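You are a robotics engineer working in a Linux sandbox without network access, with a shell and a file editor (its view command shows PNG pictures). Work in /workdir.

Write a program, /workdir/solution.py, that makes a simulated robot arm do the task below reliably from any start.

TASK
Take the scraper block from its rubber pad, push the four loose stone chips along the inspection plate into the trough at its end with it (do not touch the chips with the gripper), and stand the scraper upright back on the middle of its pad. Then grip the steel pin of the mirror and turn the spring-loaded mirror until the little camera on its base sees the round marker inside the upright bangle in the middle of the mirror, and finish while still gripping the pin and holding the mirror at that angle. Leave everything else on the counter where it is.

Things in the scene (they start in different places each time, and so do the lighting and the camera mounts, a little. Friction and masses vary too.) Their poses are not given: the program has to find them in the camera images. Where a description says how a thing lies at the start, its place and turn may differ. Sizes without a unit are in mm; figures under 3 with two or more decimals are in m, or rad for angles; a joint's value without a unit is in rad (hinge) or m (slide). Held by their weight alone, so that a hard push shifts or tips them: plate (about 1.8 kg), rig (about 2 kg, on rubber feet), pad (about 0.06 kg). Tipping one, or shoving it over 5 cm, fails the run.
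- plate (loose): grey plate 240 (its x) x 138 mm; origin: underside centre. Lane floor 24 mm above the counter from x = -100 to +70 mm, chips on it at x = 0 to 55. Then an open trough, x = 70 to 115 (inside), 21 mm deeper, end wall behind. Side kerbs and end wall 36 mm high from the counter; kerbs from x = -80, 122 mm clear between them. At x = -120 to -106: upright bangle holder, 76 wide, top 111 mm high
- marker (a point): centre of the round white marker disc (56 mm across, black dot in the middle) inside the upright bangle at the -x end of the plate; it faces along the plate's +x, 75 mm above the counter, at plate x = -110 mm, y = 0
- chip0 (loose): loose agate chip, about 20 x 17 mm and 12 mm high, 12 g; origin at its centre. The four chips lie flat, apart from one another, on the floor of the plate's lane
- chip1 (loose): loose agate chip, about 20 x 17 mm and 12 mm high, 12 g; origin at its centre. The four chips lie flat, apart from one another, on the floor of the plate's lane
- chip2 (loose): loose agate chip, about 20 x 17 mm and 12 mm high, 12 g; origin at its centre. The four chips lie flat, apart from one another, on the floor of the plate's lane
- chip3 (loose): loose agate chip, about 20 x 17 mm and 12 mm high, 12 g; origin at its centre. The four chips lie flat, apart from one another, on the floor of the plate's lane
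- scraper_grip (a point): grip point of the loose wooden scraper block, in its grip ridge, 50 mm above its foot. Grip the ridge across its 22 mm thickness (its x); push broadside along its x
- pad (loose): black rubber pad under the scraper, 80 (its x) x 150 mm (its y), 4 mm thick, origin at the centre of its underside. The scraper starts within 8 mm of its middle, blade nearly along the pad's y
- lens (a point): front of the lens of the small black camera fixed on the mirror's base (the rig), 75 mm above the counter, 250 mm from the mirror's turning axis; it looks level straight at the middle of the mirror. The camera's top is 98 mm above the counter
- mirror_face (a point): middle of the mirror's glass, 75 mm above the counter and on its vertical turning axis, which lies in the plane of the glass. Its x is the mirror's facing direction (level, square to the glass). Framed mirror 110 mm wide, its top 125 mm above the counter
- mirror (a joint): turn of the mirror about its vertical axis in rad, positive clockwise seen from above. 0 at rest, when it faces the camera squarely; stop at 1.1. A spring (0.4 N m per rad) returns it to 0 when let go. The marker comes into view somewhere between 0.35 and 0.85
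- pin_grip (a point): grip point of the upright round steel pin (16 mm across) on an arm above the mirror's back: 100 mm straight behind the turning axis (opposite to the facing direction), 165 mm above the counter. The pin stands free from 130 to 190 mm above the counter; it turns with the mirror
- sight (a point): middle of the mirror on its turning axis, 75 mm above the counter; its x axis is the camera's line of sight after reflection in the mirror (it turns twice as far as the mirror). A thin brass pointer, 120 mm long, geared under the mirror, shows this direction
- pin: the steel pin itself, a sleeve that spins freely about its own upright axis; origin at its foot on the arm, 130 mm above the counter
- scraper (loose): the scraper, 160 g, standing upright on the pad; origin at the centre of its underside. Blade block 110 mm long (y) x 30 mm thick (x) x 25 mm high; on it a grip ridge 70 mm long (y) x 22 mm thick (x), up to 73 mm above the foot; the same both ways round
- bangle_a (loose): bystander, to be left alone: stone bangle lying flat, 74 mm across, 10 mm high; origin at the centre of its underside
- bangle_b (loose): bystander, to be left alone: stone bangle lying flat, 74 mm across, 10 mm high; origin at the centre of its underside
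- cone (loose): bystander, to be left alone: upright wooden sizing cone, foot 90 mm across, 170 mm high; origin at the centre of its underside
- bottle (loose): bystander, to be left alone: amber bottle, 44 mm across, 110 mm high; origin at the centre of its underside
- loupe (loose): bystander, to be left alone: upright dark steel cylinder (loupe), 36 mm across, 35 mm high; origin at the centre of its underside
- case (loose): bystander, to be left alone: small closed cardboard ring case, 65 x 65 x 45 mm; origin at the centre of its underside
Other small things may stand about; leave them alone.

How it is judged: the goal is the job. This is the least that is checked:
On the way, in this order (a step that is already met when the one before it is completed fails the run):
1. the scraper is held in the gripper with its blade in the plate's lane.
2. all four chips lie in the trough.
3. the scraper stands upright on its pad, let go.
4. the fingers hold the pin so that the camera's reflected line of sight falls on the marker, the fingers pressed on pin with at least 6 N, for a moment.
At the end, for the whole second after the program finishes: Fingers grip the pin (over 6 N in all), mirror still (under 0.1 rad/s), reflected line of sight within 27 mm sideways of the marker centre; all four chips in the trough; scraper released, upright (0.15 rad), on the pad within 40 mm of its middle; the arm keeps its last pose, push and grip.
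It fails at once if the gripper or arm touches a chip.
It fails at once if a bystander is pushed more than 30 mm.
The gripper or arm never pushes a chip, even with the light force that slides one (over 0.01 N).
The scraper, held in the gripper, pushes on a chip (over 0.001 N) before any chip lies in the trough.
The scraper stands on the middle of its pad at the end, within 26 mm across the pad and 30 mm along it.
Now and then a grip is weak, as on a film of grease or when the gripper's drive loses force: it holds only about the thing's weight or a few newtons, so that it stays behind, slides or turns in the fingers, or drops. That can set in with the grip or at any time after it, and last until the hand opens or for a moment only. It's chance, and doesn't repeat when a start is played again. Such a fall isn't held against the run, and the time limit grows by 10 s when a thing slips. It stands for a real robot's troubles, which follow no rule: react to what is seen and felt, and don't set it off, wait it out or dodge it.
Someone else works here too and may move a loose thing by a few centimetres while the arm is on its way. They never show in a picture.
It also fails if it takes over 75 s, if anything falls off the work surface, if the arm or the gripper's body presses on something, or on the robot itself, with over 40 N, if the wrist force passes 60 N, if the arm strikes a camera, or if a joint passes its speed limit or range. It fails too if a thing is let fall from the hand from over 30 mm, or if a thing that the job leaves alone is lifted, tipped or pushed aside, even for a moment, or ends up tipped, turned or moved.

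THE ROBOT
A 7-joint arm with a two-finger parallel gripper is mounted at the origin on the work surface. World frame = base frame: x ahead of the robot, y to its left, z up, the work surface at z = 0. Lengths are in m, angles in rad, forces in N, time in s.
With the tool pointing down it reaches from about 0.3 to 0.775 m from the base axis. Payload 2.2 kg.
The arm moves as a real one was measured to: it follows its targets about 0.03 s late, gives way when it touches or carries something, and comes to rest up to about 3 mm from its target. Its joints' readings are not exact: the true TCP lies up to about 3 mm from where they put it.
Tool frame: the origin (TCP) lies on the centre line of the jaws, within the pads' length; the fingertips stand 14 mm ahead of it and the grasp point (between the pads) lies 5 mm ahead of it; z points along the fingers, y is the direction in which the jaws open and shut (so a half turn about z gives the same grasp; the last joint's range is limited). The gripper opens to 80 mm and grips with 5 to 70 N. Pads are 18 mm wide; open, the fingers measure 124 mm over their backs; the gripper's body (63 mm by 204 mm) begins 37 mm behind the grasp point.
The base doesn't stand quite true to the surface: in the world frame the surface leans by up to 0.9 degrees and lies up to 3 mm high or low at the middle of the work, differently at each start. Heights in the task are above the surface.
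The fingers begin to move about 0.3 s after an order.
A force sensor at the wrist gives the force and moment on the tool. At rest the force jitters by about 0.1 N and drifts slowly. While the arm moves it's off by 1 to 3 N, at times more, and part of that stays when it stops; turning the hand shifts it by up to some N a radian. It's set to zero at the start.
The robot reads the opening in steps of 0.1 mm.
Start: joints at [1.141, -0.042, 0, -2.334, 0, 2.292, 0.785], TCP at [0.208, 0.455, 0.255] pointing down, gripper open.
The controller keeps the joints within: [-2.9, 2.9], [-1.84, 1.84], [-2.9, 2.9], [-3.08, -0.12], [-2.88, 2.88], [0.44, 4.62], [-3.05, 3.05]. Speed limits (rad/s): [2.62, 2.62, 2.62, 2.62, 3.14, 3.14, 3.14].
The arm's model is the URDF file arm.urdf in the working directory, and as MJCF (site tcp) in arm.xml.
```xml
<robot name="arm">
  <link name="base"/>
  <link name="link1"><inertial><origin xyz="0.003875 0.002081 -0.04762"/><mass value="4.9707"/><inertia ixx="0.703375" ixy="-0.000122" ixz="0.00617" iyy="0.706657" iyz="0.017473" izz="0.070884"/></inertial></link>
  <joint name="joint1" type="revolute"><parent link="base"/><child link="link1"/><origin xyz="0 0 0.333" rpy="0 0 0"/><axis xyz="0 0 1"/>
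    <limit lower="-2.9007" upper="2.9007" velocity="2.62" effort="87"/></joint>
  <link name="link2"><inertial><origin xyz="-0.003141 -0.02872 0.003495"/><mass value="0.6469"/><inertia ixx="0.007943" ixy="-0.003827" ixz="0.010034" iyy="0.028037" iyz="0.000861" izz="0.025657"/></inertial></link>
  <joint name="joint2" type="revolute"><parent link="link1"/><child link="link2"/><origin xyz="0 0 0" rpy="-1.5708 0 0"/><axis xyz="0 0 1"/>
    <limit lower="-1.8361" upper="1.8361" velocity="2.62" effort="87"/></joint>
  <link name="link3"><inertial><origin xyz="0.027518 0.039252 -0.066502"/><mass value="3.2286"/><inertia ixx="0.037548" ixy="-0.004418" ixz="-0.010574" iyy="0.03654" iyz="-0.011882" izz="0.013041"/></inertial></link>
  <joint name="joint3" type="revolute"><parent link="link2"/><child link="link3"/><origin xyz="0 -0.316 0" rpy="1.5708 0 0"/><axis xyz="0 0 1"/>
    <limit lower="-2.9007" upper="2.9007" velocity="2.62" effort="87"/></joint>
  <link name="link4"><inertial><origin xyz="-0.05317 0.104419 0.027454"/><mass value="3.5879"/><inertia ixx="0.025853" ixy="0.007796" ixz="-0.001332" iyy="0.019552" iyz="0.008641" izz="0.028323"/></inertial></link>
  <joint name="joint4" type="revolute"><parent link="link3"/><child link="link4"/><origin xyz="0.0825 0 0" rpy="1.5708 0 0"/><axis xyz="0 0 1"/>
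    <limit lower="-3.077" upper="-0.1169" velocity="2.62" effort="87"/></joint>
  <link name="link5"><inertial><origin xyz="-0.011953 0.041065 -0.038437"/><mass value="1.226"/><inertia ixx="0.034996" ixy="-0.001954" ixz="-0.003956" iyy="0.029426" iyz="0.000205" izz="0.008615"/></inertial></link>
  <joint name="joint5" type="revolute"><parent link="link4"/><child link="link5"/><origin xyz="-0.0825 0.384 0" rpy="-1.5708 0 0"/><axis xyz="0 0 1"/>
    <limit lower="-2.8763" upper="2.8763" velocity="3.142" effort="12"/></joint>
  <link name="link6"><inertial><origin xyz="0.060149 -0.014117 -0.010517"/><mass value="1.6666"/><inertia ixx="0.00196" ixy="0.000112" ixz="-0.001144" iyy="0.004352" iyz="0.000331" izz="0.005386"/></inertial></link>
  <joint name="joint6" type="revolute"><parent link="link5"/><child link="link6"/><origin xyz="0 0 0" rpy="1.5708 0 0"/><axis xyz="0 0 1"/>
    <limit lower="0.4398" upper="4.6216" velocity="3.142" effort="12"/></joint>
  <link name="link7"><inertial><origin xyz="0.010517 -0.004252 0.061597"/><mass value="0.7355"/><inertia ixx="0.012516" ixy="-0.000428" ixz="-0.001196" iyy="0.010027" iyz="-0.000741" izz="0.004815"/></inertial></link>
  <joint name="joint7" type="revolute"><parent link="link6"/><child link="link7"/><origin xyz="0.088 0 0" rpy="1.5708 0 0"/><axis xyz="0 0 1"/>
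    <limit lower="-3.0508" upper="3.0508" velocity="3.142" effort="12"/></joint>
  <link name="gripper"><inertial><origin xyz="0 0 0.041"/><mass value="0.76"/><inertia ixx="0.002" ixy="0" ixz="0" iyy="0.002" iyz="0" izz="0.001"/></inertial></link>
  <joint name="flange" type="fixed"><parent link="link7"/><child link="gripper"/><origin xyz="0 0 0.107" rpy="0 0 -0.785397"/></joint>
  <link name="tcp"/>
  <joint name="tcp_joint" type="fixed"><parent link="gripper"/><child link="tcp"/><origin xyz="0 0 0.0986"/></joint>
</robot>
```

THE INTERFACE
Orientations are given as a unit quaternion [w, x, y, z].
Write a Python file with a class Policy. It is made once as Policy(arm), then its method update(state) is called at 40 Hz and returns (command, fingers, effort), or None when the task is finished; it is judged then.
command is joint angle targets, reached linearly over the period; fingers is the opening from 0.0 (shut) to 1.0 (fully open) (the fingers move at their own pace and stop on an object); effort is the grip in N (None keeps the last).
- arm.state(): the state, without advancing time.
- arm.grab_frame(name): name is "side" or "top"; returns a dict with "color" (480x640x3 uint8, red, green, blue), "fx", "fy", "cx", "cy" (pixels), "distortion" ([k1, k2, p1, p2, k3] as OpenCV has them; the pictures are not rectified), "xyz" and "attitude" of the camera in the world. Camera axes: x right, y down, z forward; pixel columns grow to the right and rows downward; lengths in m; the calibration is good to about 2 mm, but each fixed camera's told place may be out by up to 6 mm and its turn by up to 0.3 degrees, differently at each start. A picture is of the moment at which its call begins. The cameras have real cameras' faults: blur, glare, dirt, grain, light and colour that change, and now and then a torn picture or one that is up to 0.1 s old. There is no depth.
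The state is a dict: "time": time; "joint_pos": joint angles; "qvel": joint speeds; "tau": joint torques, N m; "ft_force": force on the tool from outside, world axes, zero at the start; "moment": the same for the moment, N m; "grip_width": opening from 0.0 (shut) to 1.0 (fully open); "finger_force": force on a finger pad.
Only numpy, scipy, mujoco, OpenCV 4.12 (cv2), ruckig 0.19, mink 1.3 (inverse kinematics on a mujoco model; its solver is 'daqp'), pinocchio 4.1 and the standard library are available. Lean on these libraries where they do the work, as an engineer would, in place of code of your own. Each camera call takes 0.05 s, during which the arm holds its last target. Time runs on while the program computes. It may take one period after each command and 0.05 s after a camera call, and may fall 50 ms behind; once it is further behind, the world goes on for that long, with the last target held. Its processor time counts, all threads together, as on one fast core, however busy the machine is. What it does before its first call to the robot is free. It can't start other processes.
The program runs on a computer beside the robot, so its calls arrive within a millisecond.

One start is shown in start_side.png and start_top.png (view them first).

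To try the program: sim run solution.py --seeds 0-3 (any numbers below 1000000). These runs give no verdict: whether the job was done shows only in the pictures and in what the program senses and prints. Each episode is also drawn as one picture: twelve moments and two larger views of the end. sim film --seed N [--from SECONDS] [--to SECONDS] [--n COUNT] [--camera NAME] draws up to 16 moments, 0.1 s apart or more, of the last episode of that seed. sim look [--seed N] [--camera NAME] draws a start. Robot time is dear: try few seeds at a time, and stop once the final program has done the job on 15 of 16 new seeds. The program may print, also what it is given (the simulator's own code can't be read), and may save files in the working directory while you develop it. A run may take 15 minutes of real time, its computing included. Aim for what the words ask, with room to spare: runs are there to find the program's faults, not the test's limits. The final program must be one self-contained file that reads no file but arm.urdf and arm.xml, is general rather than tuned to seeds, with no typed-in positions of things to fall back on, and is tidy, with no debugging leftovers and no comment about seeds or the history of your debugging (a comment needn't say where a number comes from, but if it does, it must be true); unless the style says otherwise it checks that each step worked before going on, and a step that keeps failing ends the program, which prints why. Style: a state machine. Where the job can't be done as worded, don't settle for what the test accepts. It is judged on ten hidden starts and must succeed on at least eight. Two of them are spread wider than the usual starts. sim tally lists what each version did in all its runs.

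View /workdir/start_side.png

View /workdir/start_top.png

```bash
cd /workdir; ls -la; cat arm.xml; sim --help; sim run --help; sim look --help; nproc; free -g
```

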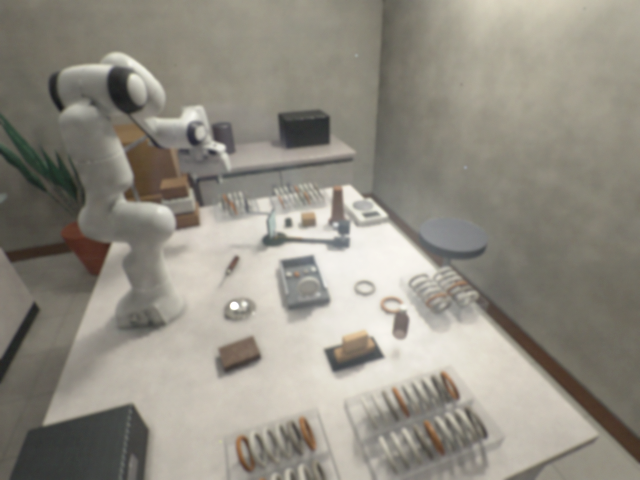

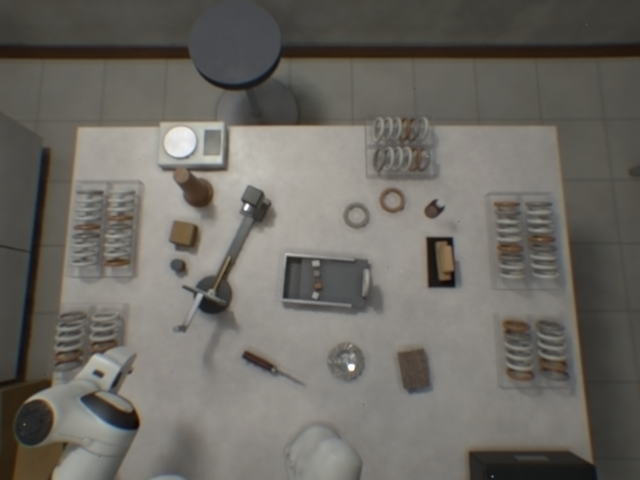

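```text
total 660
drwxr-xr-x  3 agent agent   4096 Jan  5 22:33 .
drwxr-xr-x 23 root  root    4096 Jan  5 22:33 ..
-rw-r--r--  1 agent agent   3568 Jan  1  1970 arm.urdf
-rw-r--r--  1 agent agent   2535 Jan  1  1970 arm.xml
drwxr-xr-x  2 agent agent   4096 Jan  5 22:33 pics
-rw-r--r--  1 agent agent 343380 Jan  1  1970 start_side.png
-rw-r--r--  1 agent agent 307352 Jan  1  1970 start_top.png
<mujoco model="arm">
  <compiler angle="radian" eulerseq="XYZ"/>
  <worldbody>
    <body name="link1" pos="0 0 0.333" euler="0 0 0">
      <joint name="joint1" axis="0 0 1" range="-2.9007 2.9007" armature="0.152"/>
      <inertial pos="0.003875 0.002081 -0.04762" mass="4.9707" fullinertia="0.703375 0.706657 0.070884 -0.000122 0.00617 0.017473"/>
      <body name="link2" pos="0 0 0" euler="-1.5708 0 0">
        <joint name="joint2" axis="0 0 1" range="-1.8361 1.8361" armature="0.056"/>
        <inertial pos="-0.003141 -0.02872 0.003495" mass="0.6469" fullinertia="0.007943 0.028037 0.025657 -0.003827 0.010034 0.000861"/>
        <body name="link3" pos="0 -0.316 0" euler="1.5708 0 0">
          <joint name="joint3" axis="0 0 1" range="-2.9007 2.9007" armature="0.11"/>
          <inertial pos="0.027518 0.039252 -0.066502" mass="3.2286" fullinertia="0.037548 0.03654 0.013041 -0.004418 -0.010574 -0.011882"/>
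          <body name="link4" pos="0.0825 0 0" euler="1.5708 0 0">
            <joint name="joint4" axis="0 0 1" range="-3.077 -0.1169" armature="0.195"/>
            <inertial pos="-0.05317 0.104419 0.027454" mass="3.5879" fullinertia="0.025853 0.019552 0.028323 0.007796 -0.001332 0.008641"/>
            <body name="link5" pos="-0.0825 0.384 0" euler="-1.5708 0 0">
              <joint name="joint5" axis="0 0 1" range="-2.8763 2.8763" armature="0.11"/>
              <inertial pos="-0.011953 0.041065 -0.038437" mass="1.226" fullinertia="0.034996 0.029426 0.008615 -0.001954 -0.003956 0.000205"/>
              <body name="link6" pos="0 0 0" euler="1.5708 0 0">
                <joint name="joint6" axis="0 0 1" range="0.4398 4.6216" armature="0.115"/>
                <inertial pos="0.060149 -0.014117 -0.010517" mass="1.6666" fullinertia="0.00196 0.004352 0.005386 0.000112 -0.001144 0.000331"/>
                <body name="link7" pos="0.088 0 0" euler="1.5708 0 0">
                  <joint name="joint7" axis="0 0 1" range="-3.0508 3.0508" armature="0.0372"/>
                  <inertial pos="0.010517 -0.004252 0.061597" mass="0.7355" fullinertia="0.012516 0.010027 0.004815 -0.000428 -0.001196 -0.000741"/>
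                  <body name="gripper" pos="0 0 0.107" euler="0 0 -0.785397">
                    <inertial pos="0 0 0.041" mass="0.76" diaginertia="0.002 0.002 0.001"/>
                    <site name="tcp" pos="0 0 0.0986"/>
                  </body>
                </body>
              </body>
            </body>
          </body>
        </body>
      </body>
    </body>
  </worldbody>
</mujoco>usage: sim [-h] {run,look,film,tally} ...

positional arguments:
  {run,look,film,tally}

options:
  -h, --help            show this help message and exit
usage: sim run [-h] [--seeds SEEDS] [--film] program

positional arguments:
  program

options:
  -h, --help     show this help message and exit
  --seeds SEEDS
  --film
usage: sim look [-h] [--seed SEED] [--camera CAMERA]

options:
  -h, --help       show this help message and exit
  --seed SEED
  --camera CAMERA
4
               total        used        free      shared  buff/cache   available
Mem:               7           0           7           0           0           7
Swap:              0           0           0
```

```bash
cd /workdir; mkdir -p dev data; cat > dev/capture.py <<'E'
import pickle, os, time, numpy as np
class Policy:
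    def __init__(s, arm):
        s.arm=arm
    def update(s, st):
        fr={n:[s.arm.grab_frame(n) for _ in range(4)] for n in ("top","side")}
        k=int(abs(fr['top'][0]['xyz'][0])*1e7)%1000000
        pickle.dump(fr,open(f'/workdir/data/cap_{k}.pkl','wb'))
        print('KEY',k, os.getcwd())
        for n in fr: print(n,{a:b for a,b in fr[n][0].items() if a!='color'})
        print(st)
        return None
E
time sim run dev/capture.py --seeds 0-3; ls data pics; sim look --seed 4; sim tally
```

```text
seed 0: ran (1.7 s)
  peaks (forces smoothed over 0.04 s; joint_speed as a share of its limit): {'wrist_N': 0.02, 'joint_speed': 0.0}
  printed:
    KEY 718535 /workdir
    top {'fx': 425.88, 'fy': 425.88, 'cx': 319.5, 'cy': 239.5, 'distortion': array([-0.05,  0.06,  0.  ,  0.  ,  0.  ]), 'xyz': array([ 0.37185359, -0.00846246,  1.2443672 ]), 'attitude': array([ 0.06580313, -0.70144163,  0.70700047, -0.06164358])}
    side {'fx': 334.8571428571429, 'fy': 334.8571428571429, 'cx': 323.5, 'cy': 248.64285714285714, 'distortion': array([-0.0303,  0.    ,  0.    ,  0.    ,  0.    ]), 'xyz': array([ 0.27861218, -0.91538457,  0.73227434]), 'attitude': array([-0.47499535,  0.86592419, -0.13632481,  0.07726754])}
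    {'time': 0.0, 'joint_pos': array([ 1.14072396e+00, -4.24389004e-02,  1.04156629e-04, -2.33645862e+00,
            3.75978602e-05,  2.29217336e+00,  7.85423138e-01]), 'qvel': array([-3.01488132e-03, -1.81195642e-03, -2.27646321e-03, -9.59199383e-06,
            1.79445666e-03,  4.54108781e-03,  3.04559250e-04]), 'tau': array([-2.01574540e-02, -2.71916132e+01, -6.89852835e-02,  2.16043351e+01,
            4.60959311e-01,  2.57703960e+00,  8.25695141e-02]), 'ft_force': array([0., 0., 0.]), 'moment': array([-0.00398587, -0.00257821, -0.00599538]), 'finger_force': 0.0, 'grip_width': 0.9994285714285713}
seed 1: ran (1.7 s)
  peaks (forces smoothed over 0.04 s; joint_speed as a share of its limit): {'wrist_N': 0.02, 'joint_speed': 0.0}
  printed:
    KEY 688511 /workdir
    top {'fx': 425.88, 'fy': 425.88, 'cx': 319.5, 'cy': 239.5, 'distortion': array([-0.05,  0.06,  0.  ,  0.  ,  0.  ]), 'xyz': array([0.36885116, 0.01322086, 1.26592164]), 'attitude': array([ 0.06222306, -0.69715418,  0.71153028, -0.06187894])}
    side {'fx': 334.8571428571429, 'fy': 334.8571428571429, 'cx': 323.5, 'cy': 248.64285714285714, 'distortion': array([-0.0303,  0.    ,  0.    ,  0.    ,  0.    ]), 'xyz': array([ 0.28701003, -0.89395066,  0.75689334]), 'attitude': array([-0.46536686,  0.86923934, -0.15457889,  0.06294463])}
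    {'time': 0.0, 'joint_pos': array([ 1.14074851e+00, -4.24359596e-02,  9.97806723e-05, -2.33646500e+00,
            3.99367689e-05,  2.29218621e+00,  7.85414344e-01]), 'qvel': array([-0.00258587, -0.00039204,  0.00324076,  0.00249038,  0.00180873,
            0.0021514 ,  0.00118141]), 'tau': array([ -0.23601452, -26.88236454,  -0.28526188,  21.7548643 ,
             0.47529125,   2.60306876,   0.08355651]), 'ft_force': array([0., 0., 0.]), 'moment': array([ 0.0059163 , -0.01353622,  0.00400483]), 'finger_force': 0.0, 'grip_width': 0.9994285714285713}
seed 2: ran (1.7 s)
  peaks (forces smoothed over 0.04 s; joint_speed as a share of its limit): {'wrist_N': 0.03, 'joint_speed': 0.0}
  printed:
    KEY 610528 /workdir
    top {'fx': 425.88, 'fy': 425.88, 'cx': 319.5, 'cy': 239.5, 'distortion': array([-0.05,  0.06,  0.  ,  0.  ,  0.  ]), 'xyz': array([0.36105288, 0.01544034, 1.26932474]), 'attitude': array([-0.06001899,  0.70876547, -0.6992394 ,  0.07150866])}
    side {'fx': 334.8571428571429, 'fy': 334.8571428571429, 'cx': 323.5, 'cy': 248.64285714285714, 'distortion': array([-0.0303,  0.    ,  0.    ,  0.    ,  0.    ]), 'xyz': array([ 0.27265961, -0.89950259,  0.76411308]), 'attitude': array([-0.45997755,  0.87200564, -0.14582587,  0.08222913])}
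    {'time': 0.0, 'joint_pos': array([ 1.14072543e+00, -4.24341943e-02,  1.00361791e-04, -2.33645863e+00,
            3.38359139e-05,  2.29218953e+00,  7.85417029e-01]), 'qvel': array([ 0.00180697,  0.00098373,  0.00165865, -0.00272552,  0.00117969,
            0.00095891,  0.00033888]), 'tau': array([ 3.48224208e-02, -2.72599331e+01, -2.01590271e-02,  2.15707480e+01,
            4.60581477e-01,  2.57197858e+00,  7.50553607e-02]), 'ft_force': array([0., 0., 0.]), 'moment': array([ 0.00149   ,  0.00777342, -0.0042337 ]), 'finger_force': 0.0, 'grip_width': 0.9994285714285713}
seed 3: ran (1.7 s)
  peaks (forces smoothed over 0.04 s; joint_speed as a share of its limit): {'wrist_N': 0.02, 'joint_speed': 0.0}
  printed:
    KEY 596308 /workdir
    top {'fx': 425.88, 'fy': 425.88, 'cx': 319.5, 'cy': 239.5, 'distortion': array([-0.05,  0.06,  0.  ,  0.  ,  0.  ]), 'xyz': array([0.35963087, 0.00718853, 1.26368718]), 'attitude': array([-0.0641816 ,  0.71240646, -0.69663298,  0.0553195 ])}
    side {'fx': 334.8571428571429, 'fy': 334.8571428571429, 'cx': 323.5, 'cy': 248.64285714285714, 'distortion': array([-0.0303,  0.    ,  0.    ,  0.    ,  0.    ]), 'xyz': array([ 0.24706627, -0.88854613,  0.72696984]), 'attitude': array([-0.47145033,  0.8664709 , -0.13832526,  0.08848095])}
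    {'time': 0.0, 'joint_pos': array([ 1.14064491e+00, -4.24356487e-02,  8.36331518e-05, -2.33645862e+00,
            4.37313083e-05,  2.29218210e+00,  7.85418754e-01]), 'qvel': array([ 0.0002829 ,  0.00148137, -0.00074616, -0.00248415, -0.00066835,
           -0.00194372,  0.00038663]), 'tau': array([  0.4486491 , -27.24628263,   0.3962375 ,  21.56747213,
             0.45328332,   2.57627138,   0.07702895]), 'ft_force': array([0., 0., 0.]), 'moment': array([-0.00393755, -0.00547391, -0.00837056]), 'finger_force': 0.0, 'grip_width': 0.9994285714285713}
4 run
data:
cap_596308.pkl
cap_610528.pkl
cap_688511.pkl
cap_718535.pkl

pics:
picture: /workdir/pics/look_1.png
version 1, dev/capture.py: 4 runs, on seeds 0-3; peak wrist force 0 N, highest fall 0 mm, largest shift of a thing to be left alone 0 mm
The program as it stands hasn't run.

real	0m8.267s
user	0m0.017s
sys	0m0.014s
```

```bash
cd /workdir; mv data/cap_718535.pkl data/s0.pkl; mv data/cap_688511.pkl data/s1.pkl; mv data/cap_610528.pkl data/s2.pkl; mv data/cap_596308.pkl data/s3.pkl
cat > dev/cap.sh <<'E'
sim run dev/capture.py --seeds $1 | awk '/^seed/{s=$2; sub(":","",s)} /KEY/{system("mv data/cap_"$2".pkl data/s"s".pkl")}'
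E
bash dev/cap.sh 4-15; ls data
cat > dev/mont.py <<'E'
import pickle,cv2,numpy as np,sys
def avg(f): return np.mean([x['color'] for x in f],0).astype(np.uint8)[...,::-1]
T=[];S=[]
for s in range(16):
    d=pickle.load(open(f'data/s{s}.pkl','rb'))
    T.append(avg(d['top'])[110:430,80:560]);S.append(avg(d['side'])[150:430,130:530])
for n,A in(('T',T),('S',S)):
    cv2.imwrite(f'pics/m{n}.png',np.vstack([np.hstack(A[i:i+4]) for i in range(0,16,4)]))
E
python3 dev/mont.py
```

View /workdir/pics/mT.png

View /workdir/pics/mS.png

```text
s0.pkl
s1.pkl
s10.pkl
s11.pkl
s12.pkl
s13.pkl
s14.pkl
s15.pkl
s2.pkl
s3.pkl
s4.pkl
s5.pkl
s6.pkl
s7.pkl
s8.pkl
s9.pkl
```

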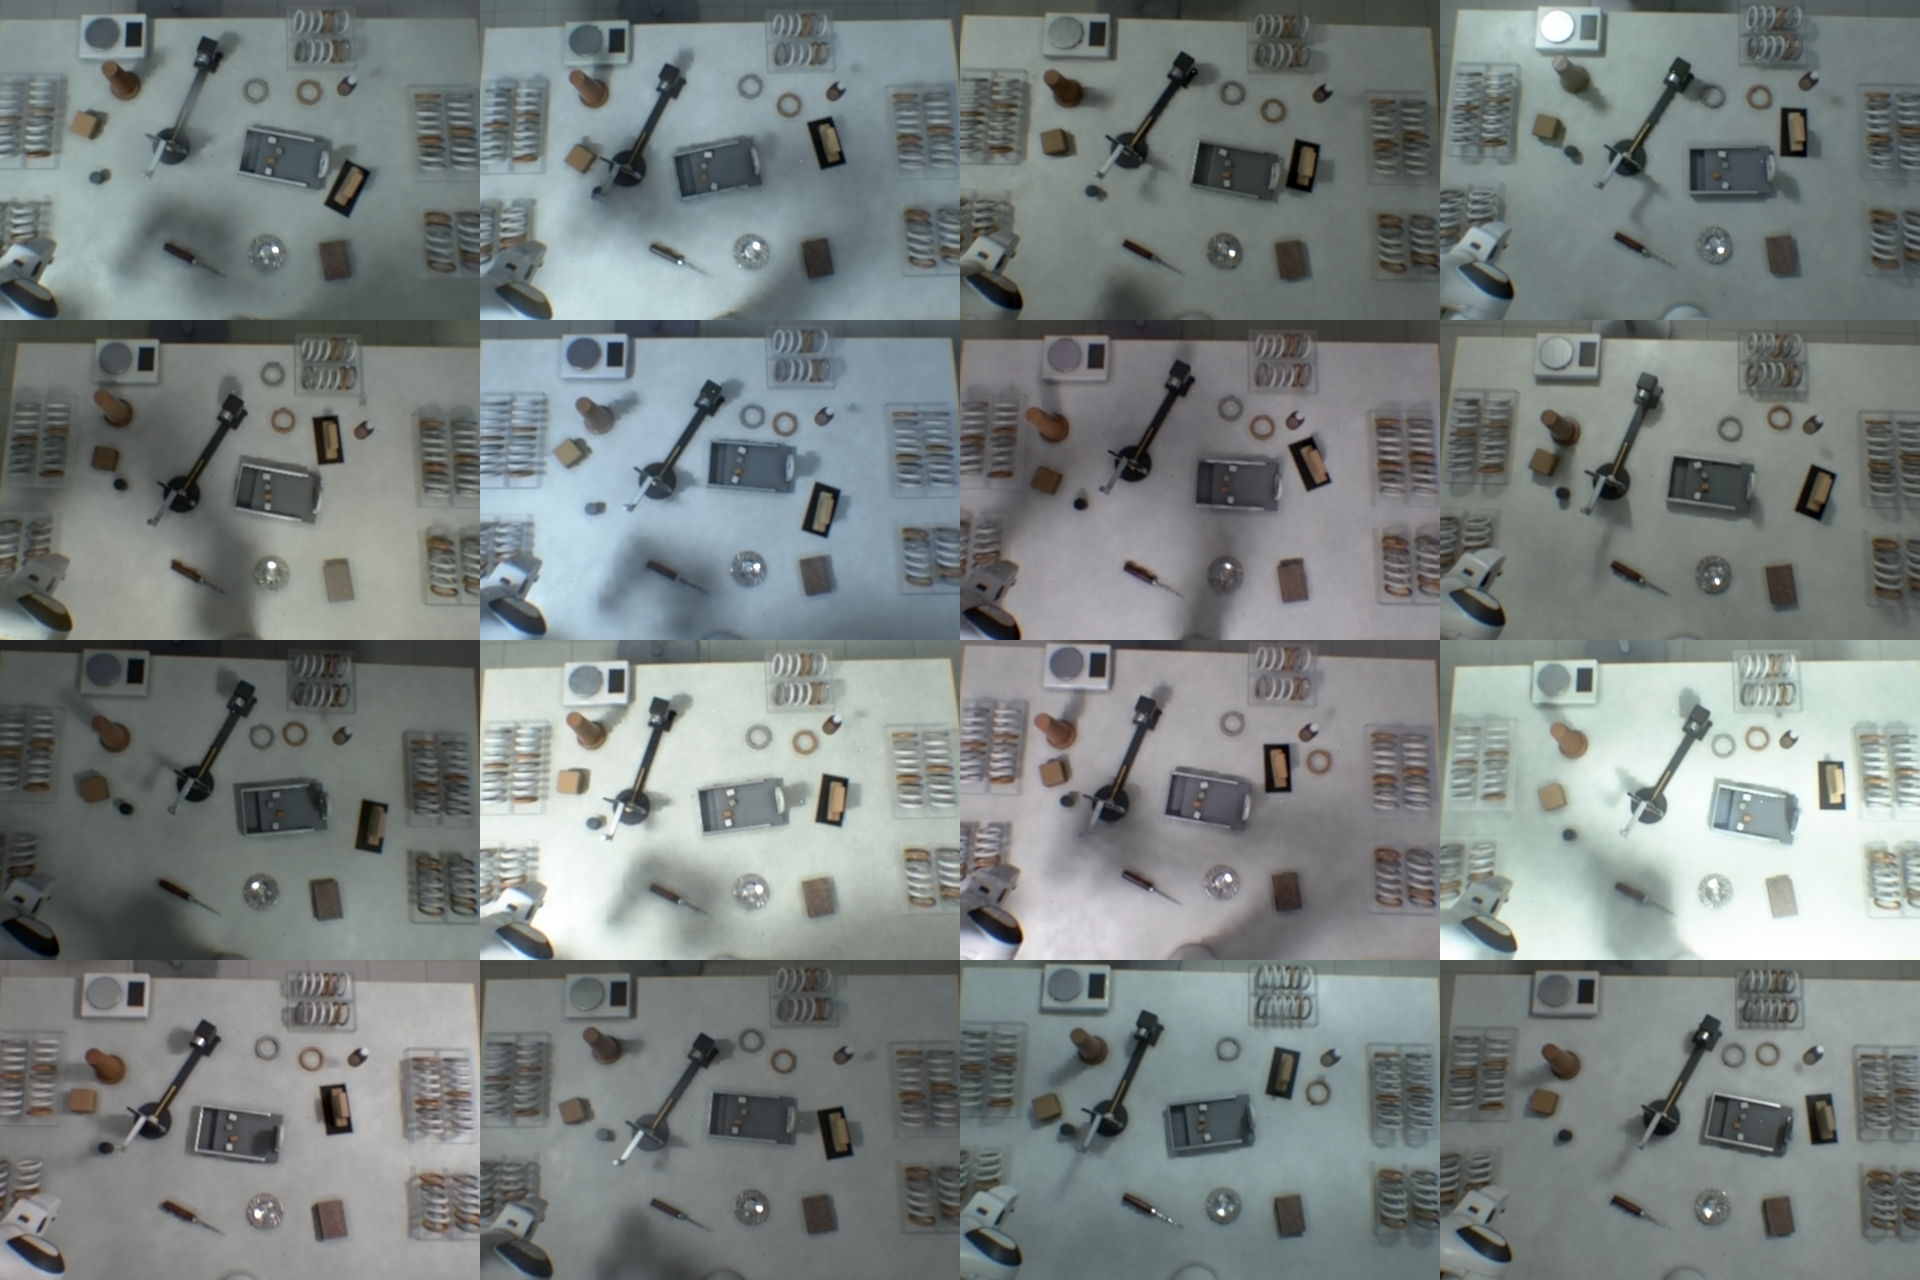

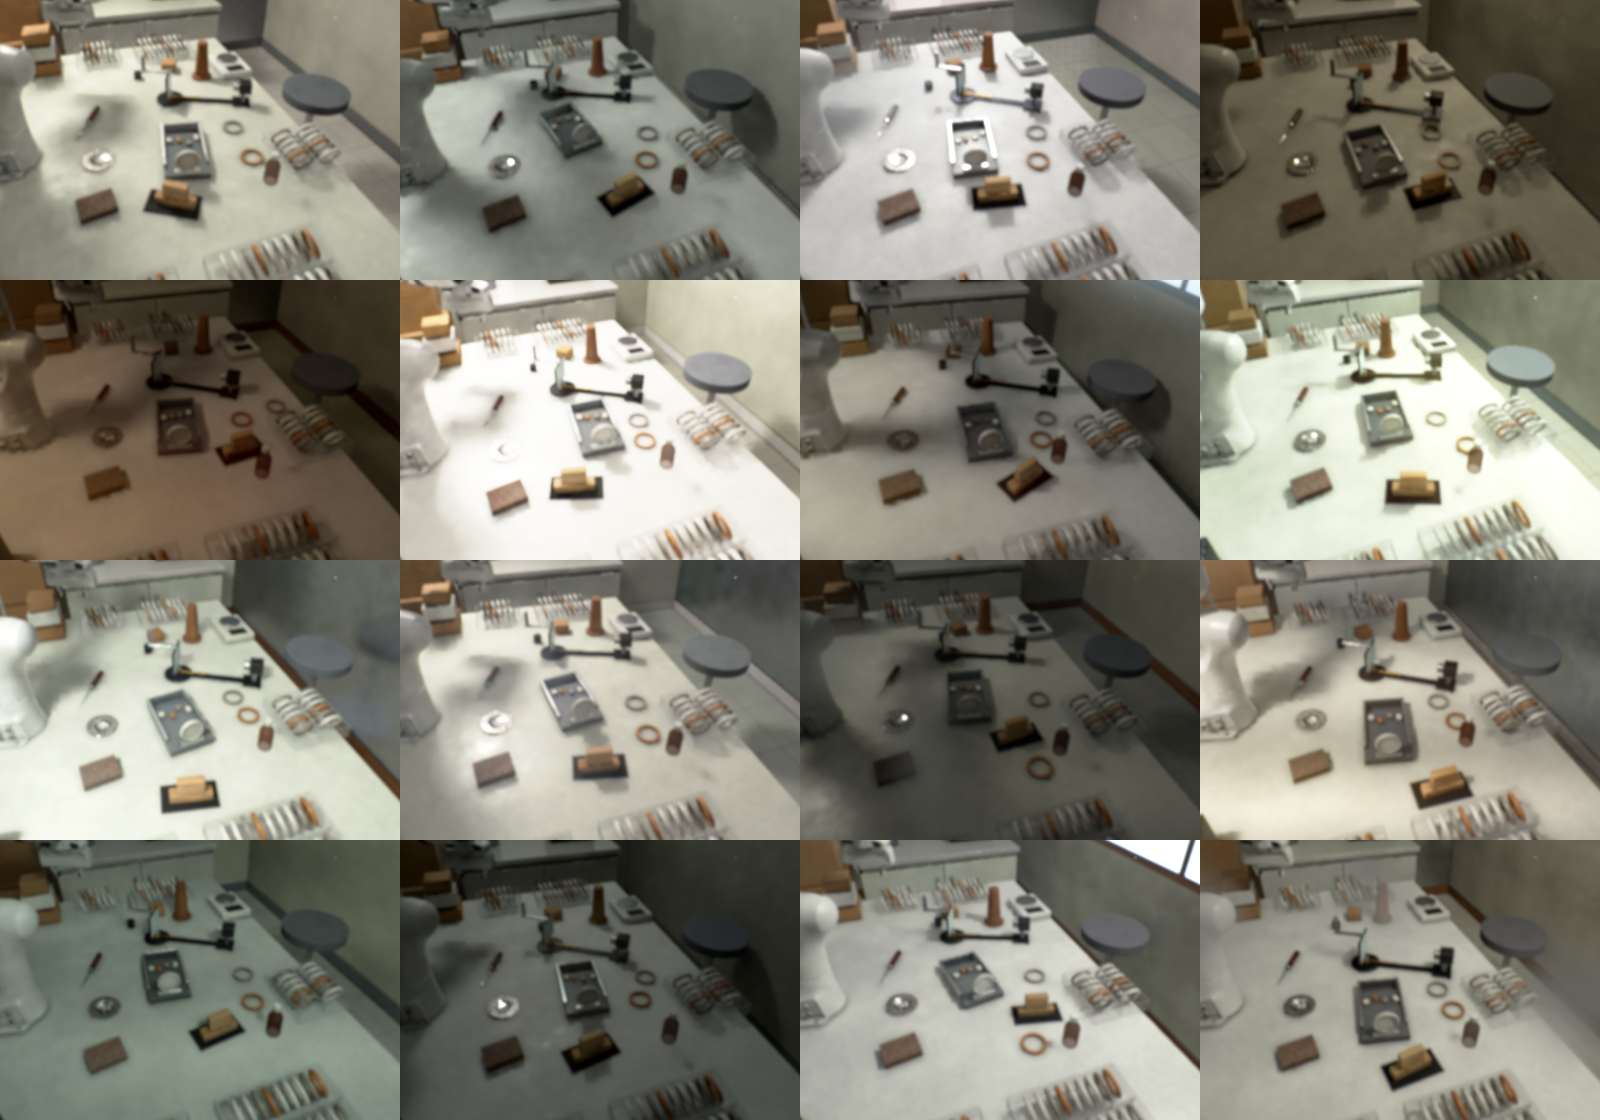

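```bash
cd /workdir; cat > dev/zoom.py <<'E'
import pickle,cv2,numpy as np,sys
def avg(f): return np.mean([x['color'] for x in f],0).astype(np.float32)[...,::-1]
def z(im,x0,y0,x1,y1,k):
    c=im[y0:y1,x0:x1]; c=(c/np.percentile(c,99.5)).clip(0,1)**.75*255
    return cv2.resize(c.astype(np.float32),None,fx=k,fy=k,interpolation=cv2.INTER_CUBIC).clip(0,255).astype(np.uint8)
d=pickle.load(open(f'data/s9.pkl','rb'));e=pickle.load(open(f'data/s12.pkl','rb'));f=pickle.load(open(f'data/s8.pkl','rb'))
cv2.imwrite('pics/z1.png',z(avg(d['top']),170,150,470,330,6))
cv2.imwrite('pics/z2.png',z(avg(e['top']),170,150,470,330,6))
cv2.imwrite('pics/z3.png',np.hstack([z(avg(f['side']),260,210,410,410,6),z(avg(d['side']),250,200,400,400,6)]))
E
python3 dev/zoom.py; sim look --seed 9 --camera xx; ls pics
```

View /workdir/pics/z1.png

View /workdir/pics/z2.png

View /workdir/pics/z3.png

View /workdir/pics/look_1.png

```text
look_1.png
mS.png
mT.png
z1.png
z2.png
z3.png
refused: cameras: side, top
```

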